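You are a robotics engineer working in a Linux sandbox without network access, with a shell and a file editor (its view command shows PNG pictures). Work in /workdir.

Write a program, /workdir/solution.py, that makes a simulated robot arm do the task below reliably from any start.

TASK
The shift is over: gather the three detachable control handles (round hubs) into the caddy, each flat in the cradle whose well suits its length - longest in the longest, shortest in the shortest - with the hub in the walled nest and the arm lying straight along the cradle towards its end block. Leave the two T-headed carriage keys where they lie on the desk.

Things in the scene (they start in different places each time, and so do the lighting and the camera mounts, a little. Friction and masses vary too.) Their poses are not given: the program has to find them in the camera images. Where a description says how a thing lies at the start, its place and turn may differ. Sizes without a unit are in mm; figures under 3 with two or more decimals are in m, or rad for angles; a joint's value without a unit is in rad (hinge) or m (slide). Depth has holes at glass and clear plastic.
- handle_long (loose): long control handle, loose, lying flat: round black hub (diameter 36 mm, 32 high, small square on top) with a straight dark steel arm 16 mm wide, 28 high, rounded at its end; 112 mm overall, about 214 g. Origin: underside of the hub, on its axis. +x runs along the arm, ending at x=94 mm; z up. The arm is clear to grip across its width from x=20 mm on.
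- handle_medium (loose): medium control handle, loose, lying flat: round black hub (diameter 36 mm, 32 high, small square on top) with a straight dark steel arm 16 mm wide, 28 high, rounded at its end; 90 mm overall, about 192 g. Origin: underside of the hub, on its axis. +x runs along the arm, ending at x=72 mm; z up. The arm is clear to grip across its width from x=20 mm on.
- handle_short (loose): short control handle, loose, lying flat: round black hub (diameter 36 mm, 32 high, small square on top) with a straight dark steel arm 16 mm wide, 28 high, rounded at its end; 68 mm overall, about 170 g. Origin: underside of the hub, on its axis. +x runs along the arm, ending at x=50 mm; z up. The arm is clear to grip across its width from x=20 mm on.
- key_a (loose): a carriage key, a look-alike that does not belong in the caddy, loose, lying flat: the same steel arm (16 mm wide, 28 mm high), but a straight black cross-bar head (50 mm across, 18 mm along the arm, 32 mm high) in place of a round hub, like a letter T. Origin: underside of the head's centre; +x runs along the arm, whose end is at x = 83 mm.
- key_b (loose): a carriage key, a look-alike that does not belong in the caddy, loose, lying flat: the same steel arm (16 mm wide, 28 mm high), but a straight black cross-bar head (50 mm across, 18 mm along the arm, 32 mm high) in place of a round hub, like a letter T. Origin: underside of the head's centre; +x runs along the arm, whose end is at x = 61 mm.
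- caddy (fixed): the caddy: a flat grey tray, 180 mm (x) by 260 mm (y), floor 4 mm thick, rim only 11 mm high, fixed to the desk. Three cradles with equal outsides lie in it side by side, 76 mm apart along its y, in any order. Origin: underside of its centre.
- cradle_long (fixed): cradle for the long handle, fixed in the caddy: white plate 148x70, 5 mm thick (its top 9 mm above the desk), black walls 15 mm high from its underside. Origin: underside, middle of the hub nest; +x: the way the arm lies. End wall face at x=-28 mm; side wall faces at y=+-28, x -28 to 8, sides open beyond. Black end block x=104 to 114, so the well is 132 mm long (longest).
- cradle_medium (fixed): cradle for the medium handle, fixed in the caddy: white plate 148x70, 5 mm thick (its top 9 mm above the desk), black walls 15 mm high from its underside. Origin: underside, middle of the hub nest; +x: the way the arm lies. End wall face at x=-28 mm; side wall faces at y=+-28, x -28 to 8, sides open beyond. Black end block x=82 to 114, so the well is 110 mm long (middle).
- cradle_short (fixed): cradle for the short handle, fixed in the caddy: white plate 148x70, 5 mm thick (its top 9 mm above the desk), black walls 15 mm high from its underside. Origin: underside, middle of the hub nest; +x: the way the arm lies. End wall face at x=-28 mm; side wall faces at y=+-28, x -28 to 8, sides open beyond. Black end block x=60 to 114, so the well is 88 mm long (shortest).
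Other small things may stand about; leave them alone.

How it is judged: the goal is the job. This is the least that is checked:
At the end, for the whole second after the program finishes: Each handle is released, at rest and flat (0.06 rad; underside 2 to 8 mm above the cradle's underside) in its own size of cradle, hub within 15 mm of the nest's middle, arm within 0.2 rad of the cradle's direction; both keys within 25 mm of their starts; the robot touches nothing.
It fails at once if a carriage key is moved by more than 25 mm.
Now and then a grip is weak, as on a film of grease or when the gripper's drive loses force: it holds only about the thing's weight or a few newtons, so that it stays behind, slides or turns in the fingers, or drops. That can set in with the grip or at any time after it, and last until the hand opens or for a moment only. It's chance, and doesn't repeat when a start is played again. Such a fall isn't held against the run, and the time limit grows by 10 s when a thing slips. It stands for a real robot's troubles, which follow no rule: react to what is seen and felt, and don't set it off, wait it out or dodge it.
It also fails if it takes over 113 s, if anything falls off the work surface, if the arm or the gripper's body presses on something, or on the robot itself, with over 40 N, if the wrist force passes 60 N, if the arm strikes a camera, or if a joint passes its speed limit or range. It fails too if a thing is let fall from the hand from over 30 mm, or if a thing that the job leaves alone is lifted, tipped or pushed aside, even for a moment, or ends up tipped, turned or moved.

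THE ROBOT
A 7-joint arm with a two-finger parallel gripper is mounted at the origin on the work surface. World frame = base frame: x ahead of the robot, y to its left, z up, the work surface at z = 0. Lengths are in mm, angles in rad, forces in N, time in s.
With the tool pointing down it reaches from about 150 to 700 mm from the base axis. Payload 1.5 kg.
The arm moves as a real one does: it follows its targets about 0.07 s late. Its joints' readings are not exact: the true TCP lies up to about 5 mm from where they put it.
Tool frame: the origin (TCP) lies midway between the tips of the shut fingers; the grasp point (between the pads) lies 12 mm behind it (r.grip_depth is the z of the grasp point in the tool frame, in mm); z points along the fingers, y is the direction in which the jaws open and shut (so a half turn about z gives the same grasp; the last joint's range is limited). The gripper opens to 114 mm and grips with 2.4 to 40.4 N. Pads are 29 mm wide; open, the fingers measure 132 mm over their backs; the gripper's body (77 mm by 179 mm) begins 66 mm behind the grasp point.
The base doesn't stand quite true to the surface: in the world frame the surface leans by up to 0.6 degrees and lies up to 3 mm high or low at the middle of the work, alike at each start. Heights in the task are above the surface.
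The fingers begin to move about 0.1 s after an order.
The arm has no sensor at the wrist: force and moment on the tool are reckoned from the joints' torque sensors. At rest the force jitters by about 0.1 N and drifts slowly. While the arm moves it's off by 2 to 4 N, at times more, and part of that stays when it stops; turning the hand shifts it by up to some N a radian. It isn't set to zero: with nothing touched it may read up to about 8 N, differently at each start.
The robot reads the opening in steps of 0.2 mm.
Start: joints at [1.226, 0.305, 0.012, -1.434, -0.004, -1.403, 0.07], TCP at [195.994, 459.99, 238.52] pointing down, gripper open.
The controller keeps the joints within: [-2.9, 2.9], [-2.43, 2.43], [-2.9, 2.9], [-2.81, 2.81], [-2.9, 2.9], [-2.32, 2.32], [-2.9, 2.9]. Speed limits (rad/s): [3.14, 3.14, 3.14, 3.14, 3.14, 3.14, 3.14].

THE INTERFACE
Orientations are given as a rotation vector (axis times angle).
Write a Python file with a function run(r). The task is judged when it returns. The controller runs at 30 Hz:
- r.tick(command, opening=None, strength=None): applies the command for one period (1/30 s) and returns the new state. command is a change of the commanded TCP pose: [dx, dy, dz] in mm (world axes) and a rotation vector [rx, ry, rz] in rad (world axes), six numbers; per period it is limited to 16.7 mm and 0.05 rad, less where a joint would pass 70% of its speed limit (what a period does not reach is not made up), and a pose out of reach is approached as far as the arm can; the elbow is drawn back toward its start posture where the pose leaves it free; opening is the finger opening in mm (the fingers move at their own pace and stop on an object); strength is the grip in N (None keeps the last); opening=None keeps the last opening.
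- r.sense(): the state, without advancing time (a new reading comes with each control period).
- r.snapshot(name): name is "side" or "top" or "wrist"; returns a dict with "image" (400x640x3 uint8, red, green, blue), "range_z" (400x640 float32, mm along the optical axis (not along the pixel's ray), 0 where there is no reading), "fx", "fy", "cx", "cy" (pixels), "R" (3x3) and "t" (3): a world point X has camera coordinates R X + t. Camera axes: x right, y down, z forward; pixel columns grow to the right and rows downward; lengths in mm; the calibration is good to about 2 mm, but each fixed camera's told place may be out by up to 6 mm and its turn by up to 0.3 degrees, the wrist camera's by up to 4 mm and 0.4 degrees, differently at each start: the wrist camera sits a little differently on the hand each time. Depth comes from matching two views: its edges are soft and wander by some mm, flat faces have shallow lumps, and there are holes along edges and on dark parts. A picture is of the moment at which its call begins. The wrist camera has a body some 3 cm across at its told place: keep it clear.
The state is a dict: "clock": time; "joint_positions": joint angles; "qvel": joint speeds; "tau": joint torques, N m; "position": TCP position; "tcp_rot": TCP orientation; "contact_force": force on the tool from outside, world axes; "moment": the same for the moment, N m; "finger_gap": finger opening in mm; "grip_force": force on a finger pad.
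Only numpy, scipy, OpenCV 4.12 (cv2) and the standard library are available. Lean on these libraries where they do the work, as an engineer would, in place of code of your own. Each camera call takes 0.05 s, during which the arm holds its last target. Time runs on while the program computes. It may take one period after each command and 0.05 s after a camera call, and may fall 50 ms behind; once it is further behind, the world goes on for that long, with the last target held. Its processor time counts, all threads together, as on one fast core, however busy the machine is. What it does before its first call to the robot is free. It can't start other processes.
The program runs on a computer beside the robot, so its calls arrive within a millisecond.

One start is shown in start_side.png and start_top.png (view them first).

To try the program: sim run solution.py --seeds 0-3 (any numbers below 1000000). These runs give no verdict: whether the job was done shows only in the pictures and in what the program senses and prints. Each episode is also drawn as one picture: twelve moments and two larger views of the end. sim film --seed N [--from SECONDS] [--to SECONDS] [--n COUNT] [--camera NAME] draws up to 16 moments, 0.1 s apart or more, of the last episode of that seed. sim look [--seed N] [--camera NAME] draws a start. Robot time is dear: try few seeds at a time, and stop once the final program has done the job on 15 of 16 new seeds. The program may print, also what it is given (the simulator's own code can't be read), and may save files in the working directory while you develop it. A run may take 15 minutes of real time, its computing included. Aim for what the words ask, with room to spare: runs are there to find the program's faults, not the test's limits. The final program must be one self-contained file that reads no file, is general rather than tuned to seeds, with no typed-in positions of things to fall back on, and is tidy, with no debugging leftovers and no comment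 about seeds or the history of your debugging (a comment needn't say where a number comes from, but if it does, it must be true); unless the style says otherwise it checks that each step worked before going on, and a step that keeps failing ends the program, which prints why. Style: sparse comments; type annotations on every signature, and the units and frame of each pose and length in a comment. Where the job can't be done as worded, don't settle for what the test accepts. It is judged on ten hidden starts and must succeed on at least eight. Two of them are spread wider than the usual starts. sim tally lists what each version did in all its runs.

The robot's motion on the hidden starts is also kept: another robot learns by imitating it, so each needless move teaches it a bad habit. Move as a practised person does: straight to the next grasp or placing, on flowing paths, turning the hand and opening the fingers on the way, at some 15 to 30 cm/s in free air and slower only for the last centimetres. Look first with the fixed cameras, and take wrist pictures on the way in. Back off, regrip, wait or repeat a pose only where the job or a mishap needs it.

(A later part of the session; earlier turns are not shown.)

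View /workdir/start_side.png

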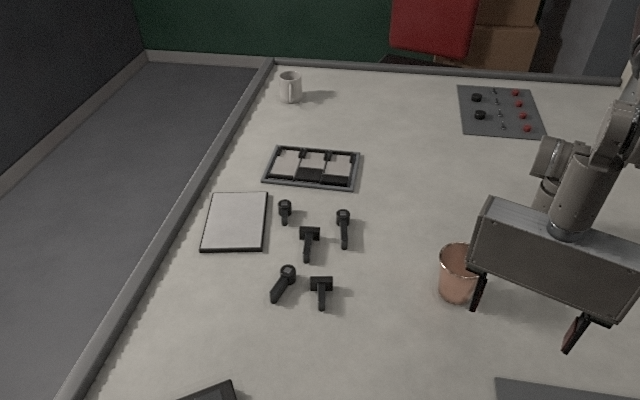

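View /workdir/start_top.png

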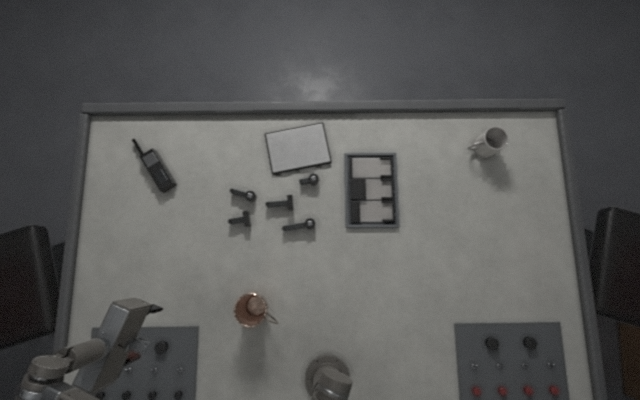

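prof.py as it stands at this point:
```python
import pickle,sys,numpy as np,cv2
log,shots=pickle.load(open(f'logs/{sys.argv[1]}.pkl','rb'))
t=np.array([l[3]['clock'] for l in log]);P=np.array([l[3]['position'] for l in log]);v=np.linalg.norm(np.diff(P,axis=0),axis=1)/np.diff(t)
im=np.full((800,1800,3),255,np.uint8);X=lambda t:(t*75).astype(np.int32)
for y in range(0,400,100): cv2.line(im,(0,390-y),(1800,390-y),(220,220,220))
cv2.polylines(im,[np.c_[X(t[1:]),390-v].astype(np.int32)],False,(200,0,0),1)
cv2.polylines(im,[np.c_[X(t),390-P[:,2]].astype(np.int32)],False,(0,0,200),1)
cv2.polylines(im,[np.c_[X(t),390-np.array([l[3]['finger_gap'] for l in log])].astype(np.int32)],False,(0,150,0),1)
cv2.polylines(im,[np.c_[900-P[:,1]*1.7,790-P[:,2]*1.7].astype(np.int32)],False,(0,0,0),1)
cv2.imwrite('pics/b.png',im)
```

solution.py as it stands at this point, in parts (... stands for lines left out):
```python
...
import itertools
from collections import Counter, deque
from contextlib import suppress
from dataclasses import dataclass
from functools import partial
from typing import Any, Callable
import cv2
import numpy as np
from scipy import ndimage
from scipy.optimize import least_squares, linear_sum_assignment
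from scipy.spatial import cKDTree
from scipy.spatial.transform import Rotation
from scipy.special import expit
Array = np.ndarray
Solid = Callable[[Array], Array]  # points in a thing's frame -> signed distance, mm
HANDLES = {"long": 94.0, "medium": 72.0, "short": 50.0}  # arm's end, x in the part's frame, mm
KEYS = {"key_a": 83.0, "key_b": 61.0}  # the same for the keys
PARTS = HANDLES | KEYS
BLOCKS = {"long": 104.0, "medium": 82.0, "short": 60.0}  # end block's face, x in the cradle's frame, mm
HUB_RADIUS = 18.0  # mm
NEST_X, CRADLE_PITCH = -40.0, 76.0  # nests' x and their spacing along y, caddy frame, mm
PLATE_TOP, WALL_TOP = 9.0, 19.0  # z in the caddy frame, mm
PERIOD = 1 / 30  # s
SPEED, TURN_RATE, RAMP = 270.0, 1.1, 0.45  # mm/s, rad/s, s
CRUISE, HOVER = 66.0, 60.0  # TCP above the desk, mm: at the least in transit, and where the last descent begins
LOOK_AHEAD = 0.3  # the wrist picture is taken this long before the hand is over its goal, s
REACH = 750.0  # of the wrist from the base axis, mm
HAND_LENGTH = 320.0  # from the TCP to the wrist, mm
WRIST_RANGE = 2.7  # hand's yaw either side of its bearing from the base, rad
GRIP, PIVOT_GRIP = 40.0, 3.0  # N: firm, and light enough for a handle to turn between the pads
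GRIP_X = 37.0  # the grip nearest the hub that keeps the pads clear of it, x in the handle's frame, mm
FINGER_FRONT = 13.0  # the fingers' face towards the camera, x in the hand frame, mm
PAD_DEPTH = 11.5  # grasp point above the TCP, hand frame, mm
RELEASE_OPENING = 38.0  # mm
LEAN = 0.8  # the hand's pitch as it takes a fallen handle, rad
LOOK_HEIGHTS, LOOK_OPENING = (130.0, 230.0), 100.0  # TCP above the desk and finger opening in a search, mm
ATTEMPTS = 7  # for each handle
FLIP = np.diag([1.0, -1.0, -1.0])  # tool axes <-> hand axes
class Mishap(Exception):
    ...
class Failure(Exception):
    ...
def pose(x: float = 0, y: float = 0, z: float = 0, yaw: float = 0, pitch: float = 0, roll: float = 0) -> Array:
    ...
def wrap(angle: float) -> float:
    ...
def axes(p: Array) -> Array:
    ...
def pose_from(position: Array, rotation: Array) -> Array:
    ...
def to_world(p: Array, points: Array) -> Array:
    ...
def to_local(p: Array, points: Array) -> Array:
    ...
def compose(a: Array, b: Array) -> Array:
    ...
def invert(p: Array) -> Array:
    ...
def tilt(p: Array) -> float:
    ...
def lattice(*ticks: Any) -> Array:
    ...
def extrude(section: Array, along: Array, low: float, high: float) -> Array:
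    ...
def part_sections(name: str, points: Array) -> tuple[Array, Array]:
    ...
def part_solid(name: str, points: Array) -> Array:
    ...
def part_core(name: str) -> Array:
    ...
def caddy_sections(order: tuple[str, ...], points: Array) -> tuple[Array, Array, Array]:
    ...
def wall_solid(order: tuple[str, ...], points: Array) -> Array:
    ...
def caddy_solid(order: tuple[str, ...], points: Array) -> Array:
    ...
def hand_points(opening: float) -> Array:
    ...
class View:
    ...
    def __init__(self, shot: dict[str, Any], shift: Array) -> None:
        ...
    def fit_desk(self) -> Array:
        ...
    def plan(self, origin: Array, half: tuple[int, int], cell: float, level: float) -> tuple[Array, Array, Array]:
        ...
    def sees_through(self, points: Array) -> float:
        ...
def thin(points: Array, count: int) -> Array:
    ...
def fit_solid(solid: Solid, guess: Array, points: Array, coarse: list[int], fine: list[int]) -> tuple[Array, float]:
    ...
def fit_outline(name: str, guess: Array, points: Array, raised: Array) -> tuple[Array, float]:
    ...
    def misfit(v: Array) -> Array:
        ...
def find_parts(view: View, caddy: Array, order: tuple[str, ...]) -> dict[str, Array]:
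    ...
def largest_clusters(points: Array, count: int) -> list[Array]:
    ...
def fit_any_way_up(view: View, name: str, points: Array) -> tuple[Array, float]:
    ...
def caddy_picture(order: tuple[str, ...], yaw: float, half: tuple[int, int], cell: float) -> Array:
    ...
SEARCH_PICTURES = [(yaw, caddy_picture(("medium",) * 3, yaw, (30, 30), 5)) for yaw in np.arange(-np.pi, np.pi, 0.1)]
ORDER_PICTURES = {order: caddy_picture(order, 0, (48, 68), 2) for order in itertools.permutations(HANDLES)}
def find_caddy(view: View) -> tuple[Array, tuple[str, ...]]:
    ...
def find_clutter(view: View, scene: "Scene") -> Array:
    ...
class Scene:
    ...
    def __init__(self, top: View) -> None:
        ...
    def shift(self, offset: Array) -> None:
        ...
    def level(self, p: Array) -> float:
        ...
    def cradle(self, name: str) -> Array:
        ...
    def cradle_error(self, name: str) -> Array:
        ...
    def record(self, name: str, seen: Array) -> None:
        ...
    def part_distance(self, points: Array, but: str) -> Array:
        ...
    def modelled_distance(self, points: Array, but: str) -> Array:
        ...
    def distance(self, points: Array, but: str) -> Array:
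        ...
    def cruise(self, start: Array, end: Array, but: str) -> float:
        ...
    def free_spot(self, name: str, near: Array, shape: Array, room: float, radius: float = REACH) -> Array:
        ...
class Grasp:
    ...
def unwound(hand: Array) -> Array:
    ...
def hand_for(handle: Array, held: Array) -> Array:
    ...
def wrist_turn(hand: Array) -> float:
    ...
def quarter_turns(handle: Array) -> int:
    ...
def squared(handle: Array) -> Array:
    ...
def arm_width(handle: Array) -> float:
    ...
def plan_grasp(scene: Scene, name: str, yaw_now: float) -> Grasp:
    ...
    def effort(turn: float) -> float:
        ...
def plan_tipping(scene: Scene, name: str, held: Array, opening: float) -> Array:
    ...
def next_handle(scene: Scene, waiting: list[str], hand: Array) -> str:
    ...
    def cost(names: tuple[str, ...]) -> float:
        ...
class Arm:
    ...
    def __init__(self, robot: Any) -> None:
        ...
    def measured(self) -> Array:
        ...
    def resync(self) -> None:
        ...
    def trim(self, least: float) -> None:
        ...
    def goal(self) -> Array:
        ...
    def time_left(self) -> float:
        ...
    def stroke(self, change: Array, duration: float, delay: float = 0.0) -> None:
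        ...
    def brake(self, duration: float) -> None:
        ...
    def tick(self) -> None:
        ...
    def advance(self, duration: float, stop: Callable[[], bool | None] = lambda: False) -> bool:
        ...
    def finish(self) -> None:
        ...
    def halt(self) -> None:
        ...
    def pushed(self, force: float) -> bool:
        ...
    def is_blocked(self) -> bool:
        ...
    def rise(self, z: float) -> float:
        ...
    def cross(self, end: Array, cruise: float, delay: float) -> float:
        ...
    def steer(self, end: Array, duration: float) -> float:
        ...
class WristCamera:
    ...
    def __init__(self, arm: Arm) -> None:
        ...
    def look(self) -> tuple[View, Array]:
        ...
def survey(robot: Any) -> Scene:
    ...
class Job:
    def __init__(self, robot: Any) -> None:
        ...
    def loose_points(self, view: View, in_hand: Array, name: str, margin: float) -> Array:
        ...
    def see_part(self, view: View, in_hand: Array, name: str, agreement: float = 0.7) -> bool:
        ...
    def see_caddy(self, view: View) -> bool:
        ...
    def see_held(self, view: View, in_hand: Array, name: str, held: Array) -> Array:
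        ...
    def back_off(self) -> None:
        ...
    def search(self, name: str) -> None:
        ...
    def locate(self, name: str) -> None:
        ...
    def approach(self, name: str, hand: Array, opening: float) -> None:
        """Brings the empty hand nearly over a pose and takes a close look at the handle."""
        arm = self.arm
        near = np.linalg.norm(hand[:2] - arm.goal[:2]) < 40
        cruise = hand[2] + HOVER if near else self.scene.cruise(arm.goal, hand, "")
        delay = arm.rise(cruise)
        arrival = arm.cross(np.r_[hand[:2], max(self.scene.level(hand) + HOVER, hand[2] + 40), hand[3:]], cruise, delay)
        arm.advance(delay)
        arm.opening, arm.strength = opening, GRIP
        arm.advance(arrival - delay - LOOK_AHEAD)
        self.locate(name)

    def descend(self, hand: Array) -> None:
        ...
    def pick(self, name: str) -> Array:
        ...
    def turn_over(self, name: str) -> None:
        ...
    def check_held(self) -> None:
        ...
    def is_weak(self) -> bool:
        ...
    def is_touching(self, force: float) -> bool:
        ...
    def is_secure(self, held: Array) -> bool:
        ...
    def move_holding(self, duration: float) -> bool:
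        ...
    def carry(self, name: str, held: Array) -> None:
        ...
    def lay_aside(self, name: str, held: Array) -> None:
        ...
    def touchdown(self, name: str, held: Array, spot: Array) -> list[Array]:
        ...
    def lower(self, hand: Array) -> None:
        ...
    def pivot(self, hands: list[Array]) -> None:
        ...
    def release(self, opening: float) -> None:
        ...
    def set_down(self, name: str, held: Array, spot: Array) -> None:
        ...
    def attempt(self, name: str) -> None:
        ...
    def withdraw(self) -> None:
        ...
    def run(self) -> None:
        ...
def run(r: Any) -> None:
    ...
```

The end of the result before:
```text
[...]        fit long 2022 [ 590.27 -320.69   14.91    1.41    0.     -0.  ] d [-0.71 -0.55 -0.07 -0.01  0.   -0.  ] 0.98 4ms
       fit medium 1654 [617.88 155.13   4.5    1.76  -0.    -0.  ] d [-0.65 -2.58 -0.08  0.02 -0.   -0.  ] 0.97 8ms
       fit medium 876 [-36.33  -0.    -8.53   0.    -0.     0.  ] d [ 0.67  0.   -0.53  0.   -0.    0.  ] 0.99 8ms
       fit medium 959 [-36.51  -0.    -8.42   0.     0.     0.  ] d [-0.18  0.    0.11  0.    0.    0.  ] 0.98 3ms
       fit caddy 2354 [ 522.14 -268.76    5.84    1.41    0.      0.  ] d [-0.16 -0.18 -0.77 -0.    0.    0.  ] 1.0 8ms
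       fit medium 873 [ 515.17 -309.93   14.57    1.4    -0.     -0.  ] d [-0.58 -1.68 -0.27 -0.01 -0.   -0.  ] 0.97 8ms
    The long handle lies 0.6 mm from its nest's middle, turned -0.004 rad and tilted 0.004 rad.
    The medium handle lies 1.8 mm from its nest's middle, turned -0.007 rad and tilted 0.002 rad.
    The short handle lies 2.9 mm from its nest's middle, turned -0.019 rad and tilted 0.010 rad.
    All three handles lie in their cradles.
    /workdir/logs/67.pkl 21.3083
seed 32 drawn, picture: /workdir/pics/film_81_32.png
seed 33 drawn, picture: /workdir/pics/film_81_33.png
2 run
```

```bash
cd /workdir; sed -i 's|arm.advance(arrival - delay - LOOK_AHEAD)|arm.advance(arrival - delay - LOOK_AHEAD * (1.0 if self.aligned else 0.5))|' solution.py; python3 prof.py 66; awk 'length>120' solution.py; python3 -m pyflakes solution.py 2>&1 | head; wc -l solution.py; sed -n '1,60p' solution.py; sed -n '/^def survey/,$p' solution.py
```

View /workdir/pics/b.png

```text
983 solution.py
"""Put the three control handles into their cradles in the caddy.

Lengths are in mm, angles in rad, times in s and forces in N. A pose is
[x, y, z, yaw, pitch, roll], in the world frame unless its comment names another.
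The hand frame is the tool frame turned half about x, so that its z points up;
"held" is always a handle's pose in the hand frame, "opening" the fingers' gap in mm.
"""
import itertools
from collections import Counter, deque
from contextlib import suppress
from dataclasses import dataclass
from functools import partial
from typing import Any, Callable

import cv2
import numpy as np
from scipy import ndimage
from scipy.optimize import least_squares, linear_sum_assignment
from scipy.spatial import cKDTree
from scipy.spatial.transform import Rotation
from scipy.special import expit

Array = np.ndarray
Solid = Callable[[Array], Array]  # points in a thing's frame -> signed distance, mm

HANDLES = {"long": 94.0, "medium": 72.0, "short": 50.0}  # arm's end, x in the part's frame, mm
KEYS = {"key_a": 83.0, "key_b": 61.0}  # the same for the keys
PARTS = HANDLES | KEYS
BLOCKS = {"long": 104.0, "medium": 82.0, "short": 60.0}  # end block's face, x in the cradle's frame, mm
HUB_RADIUS = 18.0  # mm
NEST_X, CRADLE_PITCH = -40.0, 76.0  # nests' x and their spacing along y, caddy frame, mm
PLATE_TOP, WALL_TOP = 9.0, 19.0  # z in the caddy frame, mm

PERIOD = 1 / 30  # s
SPEED, TURN_RATE, RAMP = 270.0, 1.1, 0.45  # mm/s, rad/s, s
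CRUISE, HOVER = 66.0, 60.0  # TCP above the desk, mm: at the least in transit, and where the last descent begins
LOOK_AHEAD = 0.3  # the wrist picture is taken this long before the hand is over its goal, s
REACH = 750.0  # of the wrist from the base axis, mm
HAND_LENGTH = 320.0  # from the TCP to the wrist, mm
WRIST_RANGE = 2.7  # hand's yaw either side of its bearing from the base, rad
GRIP, PIVOT_GRIP = 40.0, 3.0  # N: firm, and light enough for a handle to turn between the pads
GRIP_X = 37.0  # the grip nearest the hub that keeps the pads clear of it, x in the handle's frame, mm
FINGER_FRONT = 13.0  # the fingers' face towards the camera, x in the hand frame, mm
PAD_DEPTH = 11.5  # grasp point above the TCP, hand frame, mm
RELEASE_OPENING = 38.0  # mm
LEAN = 0.8  # the hand's pitch as it takes a fallen handle, rad
LOOK_HEIGHTS, LOOK_OPENING = (130.0, 230.0), 100.0  # TCP above the desk and finger opening in a search, mm
ATTEMPTS = 7  # for each handle
FLIP = np.diag([1.0, -1.0, -1.0])  # tool axes <-> hand axes


class Mishap(Exception):
    """A step went wrong; the handle has to be found and taken again."""


class Failure(Exception):
    """The job cannot go on."""


# ---------------------------------------------------------------- geometry
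def survey(robot: Any) -> Scene:
    for _ in range(2):
        with suppress(Failure):
            return Scene(View(robot.snapshot("top"), np.zeros(3)))
    return Scene(View(robot.snapshot("top"), np.zeros(3)))


class Job:
    def __init__(self, robot: Any) -> None:
        self.arm = Arm(robot)
        self.scene = survey(robot)
        self.camera = WristCamera(self.arm)
        self.aligned = False  # whether the scene has been shifted to agree with the wrist camera

    def loose_points(self, view: View, in_hand: Array, name: str, margin: float) -> Array:
        """World points, mm, on neither the desk, the hand nor anything known but the named part."""
        x, y, z = in_hand.T
        fingers = (abs(x) < 22) & (abs(y) > self.arm.state["finger_gap"] / 2 - 4) & (z > -12)
        points = thin(view.points[(view.heights > 7) & (view.heights < 75) & (z < 40) & ~fingers], 9000)
        points = points[self.scene.modelled_distance(points, name) > margin]
        return points[self.scene.clutter.query(points, distance_upper_bound=8)[0] > 8]

    def see_part(self, view: View, in_hand: Array, name: str, agreement: float = 0.7) -> bool:
        """Corrects the pose of a part that lies about where it is thought to."""
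        guess, solid = self.scene.parts[name], partial(part_solid, name)
        points = self.loose_points(view, in_hand, name, 3)
        distance = solid(to_local(guess, points))
        points = points[(distance < 20) & (distance < self.scene.modelled_distance(points, name))]
        found, share = fit_solid(solid, guess, points, [0, 1, 3], [0, 1, 2, 3, 4, 5])
        share -= view.sees_through(to_world(found, part_core(name)))
        if share > agreement:
            self.scene.record(name, found)
        return share > agreement

    def see_caddy(self, view: View) -> bool:
        scene = self.scene
        points = thin(view.points[abs(view.heights - WALL_TOP + 0.5) < 3.5], 2500)
        solid = partial(wall_solid, scene.order)
        points = points[(solid(to_local(scene.caddy, points)) < 15) & (scene.part_distance(points, "") > 6)]
        found, share = fit_solid(solid, scene.caddy, points, [0, 1, 3], [0, 1, 2, 3])
        if share > 0.7:
            scene.caddy = found
        return share > 0.7

    def see_held(self, view: View, in_hand: Array, name: str, held: Array) -> Array:
        """The handle's pose in the hand frame, from a slice between the fingers."""
        x, y, z = in_hand.T
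        between = (abs(y) < 4) & (abs(x) < 85) & (abs(z - 5) < 70) & (view.heights > 5)
        points = in_hand[between][self.scene.modelled_distance(view.points[between], name) > 5]
        solid, pads = partial(part_solid, name), pose(z=PAD_DEPTH)
        best = fit_solid(solid, held, points, [0, 2, 4], [0, 2, 4])
        for swing in (0.5, 1.0, 1.5) if best[1] < 0.85 else ():
            swung = to_world(pose(z=PAD_DEPTH, pitch=-swing * np.cos(held[3])), to_local(pads, held[:3]))
            fit = fit_solid(solid, pose(*swung, held[3], held[4] - swing), points, [0, 2, 4], [0, 2, 4])
            best = max(best, fit, key=lambda f: f[1])
        if best[1] < 0.5:
            raise Mishap("it is not seen in the hand")
        return best[0]

    def back_off(self) -> None:
        arm = self.arm
        arm.brake(0.2)
        if arm.opening < RELEASE_OPENING:
            if arm.state["finger_gap"] > 12:
                self.release(arm.state["finger_gap"] + 22)
            arm.opening = max(arm.opening, RELEASE_OPENING)

    def search(self, name: str) -> None:
        """Rises until it finds a handle, wherever and however it has come to lie."""
        arm, scene = self.arm, self.scene
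        if np.linalg.norm(arm.goal[:3] - scene.parts[name][:3]) < 80:
            arm.rise(scene.level(arm.goal) + HOVER + 8)
            arm.finish()
            if self.see_part(*self.camera.look(), name, 0.92) and tilt(scene.parts[name]) < 0.06:
                return
        for height in LOOK_HEIGHTS:
            delay = arm.rise(scene.level(arm.goal) + height)
            if tilt(arm.goal) > 0.1:
                arm.stroke(np.r_[0, 0, 0, 0, -arm.goal[4:]], RAMP + tilt(arm.goal) / TURN_RATE, delay)
            arm.advance(delay)
            arm.opening = LOOK_OPENING
            arm.finish()
            view, in_hand = self.camera.look()
            for other in [other for other in scene.parts if other != name and other not in scene.stowed]:
                self.see_part(view, in_hand, other, 0.85)
            for cluster in largest_clusters(self.loose_points(view, in_hand, name, 5), 3):
                found, share = fit_any_way_up(view, name, cluster)
                if share > 0.7:
                    scene.record(name, found)
                    return
        raise Failure(f"the {name} handle cannot be found again")

    def locate(self, name: str) -> None:
        """Takes the close look before a grasp; the first also brings the top camera's scene into line."""
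        scene = self.scene
        view, in_hand = self.camera.look()
        expected = scene.parts[name]
        scene.shift(np.array([0, 0, view.desk @ [*expected[:2], 1] - scene.level(expected)]))
        if not self.see_part(view, in_hand, name):
            raise Mishap("it is not where it was seen")
        if not self.aligned:
            seen = scene.parts[name].copy()
            scene.shift(np.r_[seen[:2] - expected[:2], 0])
            scene.parts[name], self.aligned = seen, True

    def approach(self, name: str, hand: Array, opening: float) -> None:
        """Brings the empty hand nearly over a pose and takes a close look at the handle."""
        arm = self.arm
        near = np.linalg.norm(hand[:2] - arm.goal[:2]) < 40
        cruise = hand[2] + HOVER if near else self.scene.cruise(arm.goal, hand, "")
        delay = arm.rise(cruise)
        arrival = arm.cross(np.r_[hand[:2], max(self.scene.level(hand) + HOVER, hand[2] + 40), hand[3:]], cruise, delay)
        arm.advance(delay)
        arm.opening, arm.strength = opening, GRIP
        arm.advance(arrival - delay - LOOK_AHEAD * (1.0 if self.aligned else 0.5))
        self.locate(name)

    def descend(self, hand: Array) -> None:
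        """Takes the empty hand all but the last of the way down to a pose."""
        arm = self.arm
        blocked = arm.advance(arm.steer(hand, 0.9) + 0.2, arm.is_blocked)
        arm.trim(2.5)
        if blocked or arm.advance(arm.time_left - 0.17, arm.is_blocked):
            arm.brake(0.0)
            raise Mishap("the fingers met something on the way down")

    def pick(self, name: str) -> Array:
        """Goes to a handle and grips it; returns its pose in the hand frame."""
        arm, scene = self.arm, self.scene
        grasp = plan_grasp(scene, name, arm.goal[3])
        if grasp.room < 0 or abs(scene.parts[name][4]) > 0.9:
            raise Failure(f"the fingers cannot get at the {name} handle")
        self.approach(name, hand_for(squared(scene.parts[name]), grasp.held), grasp.opening)
        self.descend(hand_for(squared(scene.parts[name]), grasp.held))
        arm.opening = 0.0
        arm.advance(arm.time_left + 0.1)
        arm.resync()
        arm.advance(0.5, lambda: arm.state["grip_force"] > GRIP / 2)
        if self.is_weak() or abs(arm.state["finger_gap"] - arm_width(scene.parts[name])) > 5:
            raise Mishap("the grip is not sound")
        return grasp.held

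    def turn_over(self, name: str) -> None:
        """Turns a fallen handle a quarter turn towards upright."""
        arm, scene = self.arm, self.scene
        opening = arm_width(scene.parts[name]) + 16
        hand = plan_tipping(scene, name, self.pick(name), opening)
        cruise = max(scene.cruise(arm.goal, hand, name) + 25, hand[2] + 45)
        arm.cross(hand + pose(z=40), cruise, arm.rise(cruise))
        arm.advance(arm.time_left, self.check_held)
        arm.trim(5)
        self.lower(hand)
        self.release(opening)
        back = axes(arm.goal)[:, 2] * 55
        arm.stroke(pose(*back), 0.8)
        arm.stroke(pose(z=scene.level(hand) + LOOK_HEIGHTS[0] - arm.goal[2]), 0.9, 0.5)
        arm.stroke(np.r_[-back[:2], 0, 0, -arm.goal[4:]], 1.4, 0.8)
        arm.advance(1.0)
        arm.opening = LOOK_OPENING
        arm.finish()

    def check_held(self) -> None:
        if self.arm.state["finger_gap"] < 12:
            raise Mishap("it is not in the fingers")

    def is_weak(self) -> bool:
        self.check_held()
        return self.arm.state["grip_force"] < GRIP / 3

    def is_touching(self, force: float) -> bool:
        self.check_held()
        return self.arm.pushed(force)

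    def is_secure(self, held: Array) -> bool:
        """Whether the grip is firm, with the handle about straight and well between the pads."""
        return not self.is_weak() and abs(held[4]) < 0.2 and to_local(held, np.zeros(3))[2] < 18

    def move_holding(self, duration: float) -> bool:
        """Runs for a time, but stops the arm if the grip weakens; true if it did not."""
        if not self.arm.advance(duration, self.is_weak):
            return True
        self.arm.halt()
        return False

    def carry(self, name: str, held: Array) -> None:
        """Takes the gripped handle to its cradle, or lays it down nearby if it slips."""
        arm, scene = self.arm, self.scene
        cruise = scene.cruise(arm.goal, scene.cradle(name), name)
        self.move_holding(arm.rise(cruise))
        held = self.see_held(*self.camera.look(), name, held)
        if not self.is_secure(held):
            arm.halt()
            self.set_down(name, self.see_held(*self.camera.look(), name, held), squared(scene.parts[name]))
            raise Mishap("it slipped as it was lifted")
        for _ in range(ATTEMPTS):
            above = hand_for(scene.cradle(name), held)
            above[2] = scene.level(above) + HOVER
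            arrived = self.move_holding(arm.cross(above, cruise, arm.rise(cruise)) - LOOK_AHEAD)
            view, in_hand = self.camera.look()
            held = self.see_held(view, in_hand, name, held)
            arrived |= np.linalg.norm(arm.goal[:2] - above[:2]) < 40
            if arrived and abs(held[4]) < 0.6 and self.see_caddy(view):
                self.set_down(name, held, scene.cradle(name))
                return
            if arrived or not self.is_secure(held):
                break
        trouble = "its cradle was not seen" if self.is_secure(held) else "it slipped on the way"
        self.lay_aside(name, held)
        raise Mishap(trouble)

    def lay_aside(self, name: str, held: Array) -> None:
        arm = self.arm
        arm.brake(0.2)
        hanging = compose(arm.goal, pose(held[0], 0, 0, held[3]))
        spine = to_world(pose(z=12, yaw=hanging[3]), lattice(np.linspace(-25, HANDLES[name], 8), 0, 0))
        spot = pose(*self.scene.free_spot(name, hanging, spine, 38), hanging[3])
        hand = self.touchdown(name, held, spot)[0]
        if np.linalg.norm(hand[:2] - arm.goal[:2]) > 30:
            cruise = self.scene.cruise(arm.goal, hand, name)
            arm.cross(np.r_[hand[:2], cruise, hand[3:]], cruise, arm.rise(cruise))
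            arm.advance(arm.time_left, self.check_held)
            held = self.see_held(*self.camera.look(), name, held)
        self.set_down(name, held, spot)

    def touchdown(self, name: str, held: Array, spot: Array) -> list[Array]:
        """Hand poses from first touch until the handle lies flat at a spot; one that has swung
        in the fingers is lowered about its lowest edge."""
        if abs(held[4]) < 0.2 and not self.is_weak():
            return [hand_for(spot, held)]
        edge = np.array([-HUB_RADIUS if held[4] < 0 else HANDLES[name], 0, 0])  # handle frame, mm
        pads = to_local(held, [0, 0, PAD_DEPTH])
        poses = []
        for pitch in np.linspace(held[4], 0, 2 + int(abs(held[4]) / 0.3)):
            point = to_world(spot, edge + to_world(pose(pitch=pitch), pads - edge))
            height = max(point[2] - PAD_DEPTH, spot[2] + 3)
            poses.append(unwound(pose(point[0], point[1], height, spot[3] - held[3])))
        return poses

    def lower(self, hand: Array) -> None:
        """Goes down towards a hand pose until the held handle touches."""
        arm = self.arm
        arm.steer(hand + pose(z=4), 0.55 + abs(arm.goal[2] - hand[2]) / 150)
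        brisk = arm.time_left - 0.25
        arm.stroke(pose(z=-9), 0.75, brisk - 0.1)
        if (arm.advance(brisk, partial(self.is_touching, 8))
                or arm.advance(arm.time_left, partial(self.is_touching, 3.5))):
            arm.brake(0.0)
            arm.stroke(pose(z=arm.measured()[2] - arm.target[2] - 0.5), 0.15)

    def pivot(self, hands: list[Array]) -> None:
        """Leads the lightly held handle through a row of hand poses, while its hub stays put."""
        self.arm.strength = PIVOT_GRIP
        for index, hand in enumerate(hands):
            self.arm.stroke(hand - self.arm.goal, 0.5, 0.25 * index)
        self.arm.advance(self.arm.time_left, self.check_held)

    def release(self, opening: float) -> None:
        self.arm.opening = opening
        self.arm.advance(0.8, lambda: self.arm.state["finger_gap"] > opening - 6)

    def set_down(self, name: str, held: Array, spot: Array) -> None:
        first, *arc = self.touchdown(name, held, spot)
        self.lower(first)
        if arc:
            self.pivot(arc)
        self.release(RELEASE_OPENING)
        self.scene.parts[name] = spot

    def attempt(self, name: str) -> None:
        """One try at stowing a handle, or at righting it; afterwards it is known how the handle lies."""
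        try:
            if not quarter_turns(self.scene.parts[name]):
                self.carry(name, self.pick(name))
                if self.see_part(*self.camera.look(), name) and name in self.scene.stowed:
                    return
                raise Mishap("it does not lie properly in its cradle")
            print(f"The {name} handle is not upright: turning it over.")
            self.turn_over(name)
        except Mishap as mishap:
            print(f"The {name} handle, at {self.arm.state['clock']:.1f} s: {mishap}.")
            self.back_off()
        self.search(name)

    def withdraw(self) -> None:
        """Rises clear of the caddy and looks whether every handle still lies where it was put."""
        arm, scene = self.arm, self.scene
        arm.rise(scene.level(arm.goal) + LOOK_HEIGHTS[0])
        arm.finish()
        view = self.camera.look()[0]
        for name in HANDLES:
            if view.sees_through(to_world(scene.parts[name], part_core(name))) > 0.35:
                print(f"The {name} handle has moved since it was put down.")
                self.search(name)

    def run(self) -> None:
        arm, scene = self.arm, self.scene
        tries: Counter[str] = Counter()
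        name = ""
        while waiting := [other for other in HANDLES if other not in scene.stowed]:
            if name not in waiting or plan_grasp(scene, name, arm.goal[3]).room < 2:
                name = next_handle(scene, waiting, arm.goal)
            if tries[name] == ATTEMPTS:
                raise Failure(f"the {name} handle is not in its cradle after {ATTEMPTS} attempts")
            tries[name] += 1
            self.attempt(name)
            if len(scene.stowed) == len(HANDLES):
                self.withdraw()
        for name in HANDLES:
            error = scene.cradle_error(name)
            print(f"The {name} handle lies {np.hypot(*error[:2]):.1f} mm from its nest's middle, "
                  f"turned {error[3]:.3f} rad and tilted {tilt(error):.3f} rad.")


def run(r: Any) -> None:
    try:
        Job(r).run()
    except Failure as failure:
        print(f"Stopped: {failure}.")
    else:
        print("All three handles lie in their cradles.")
```

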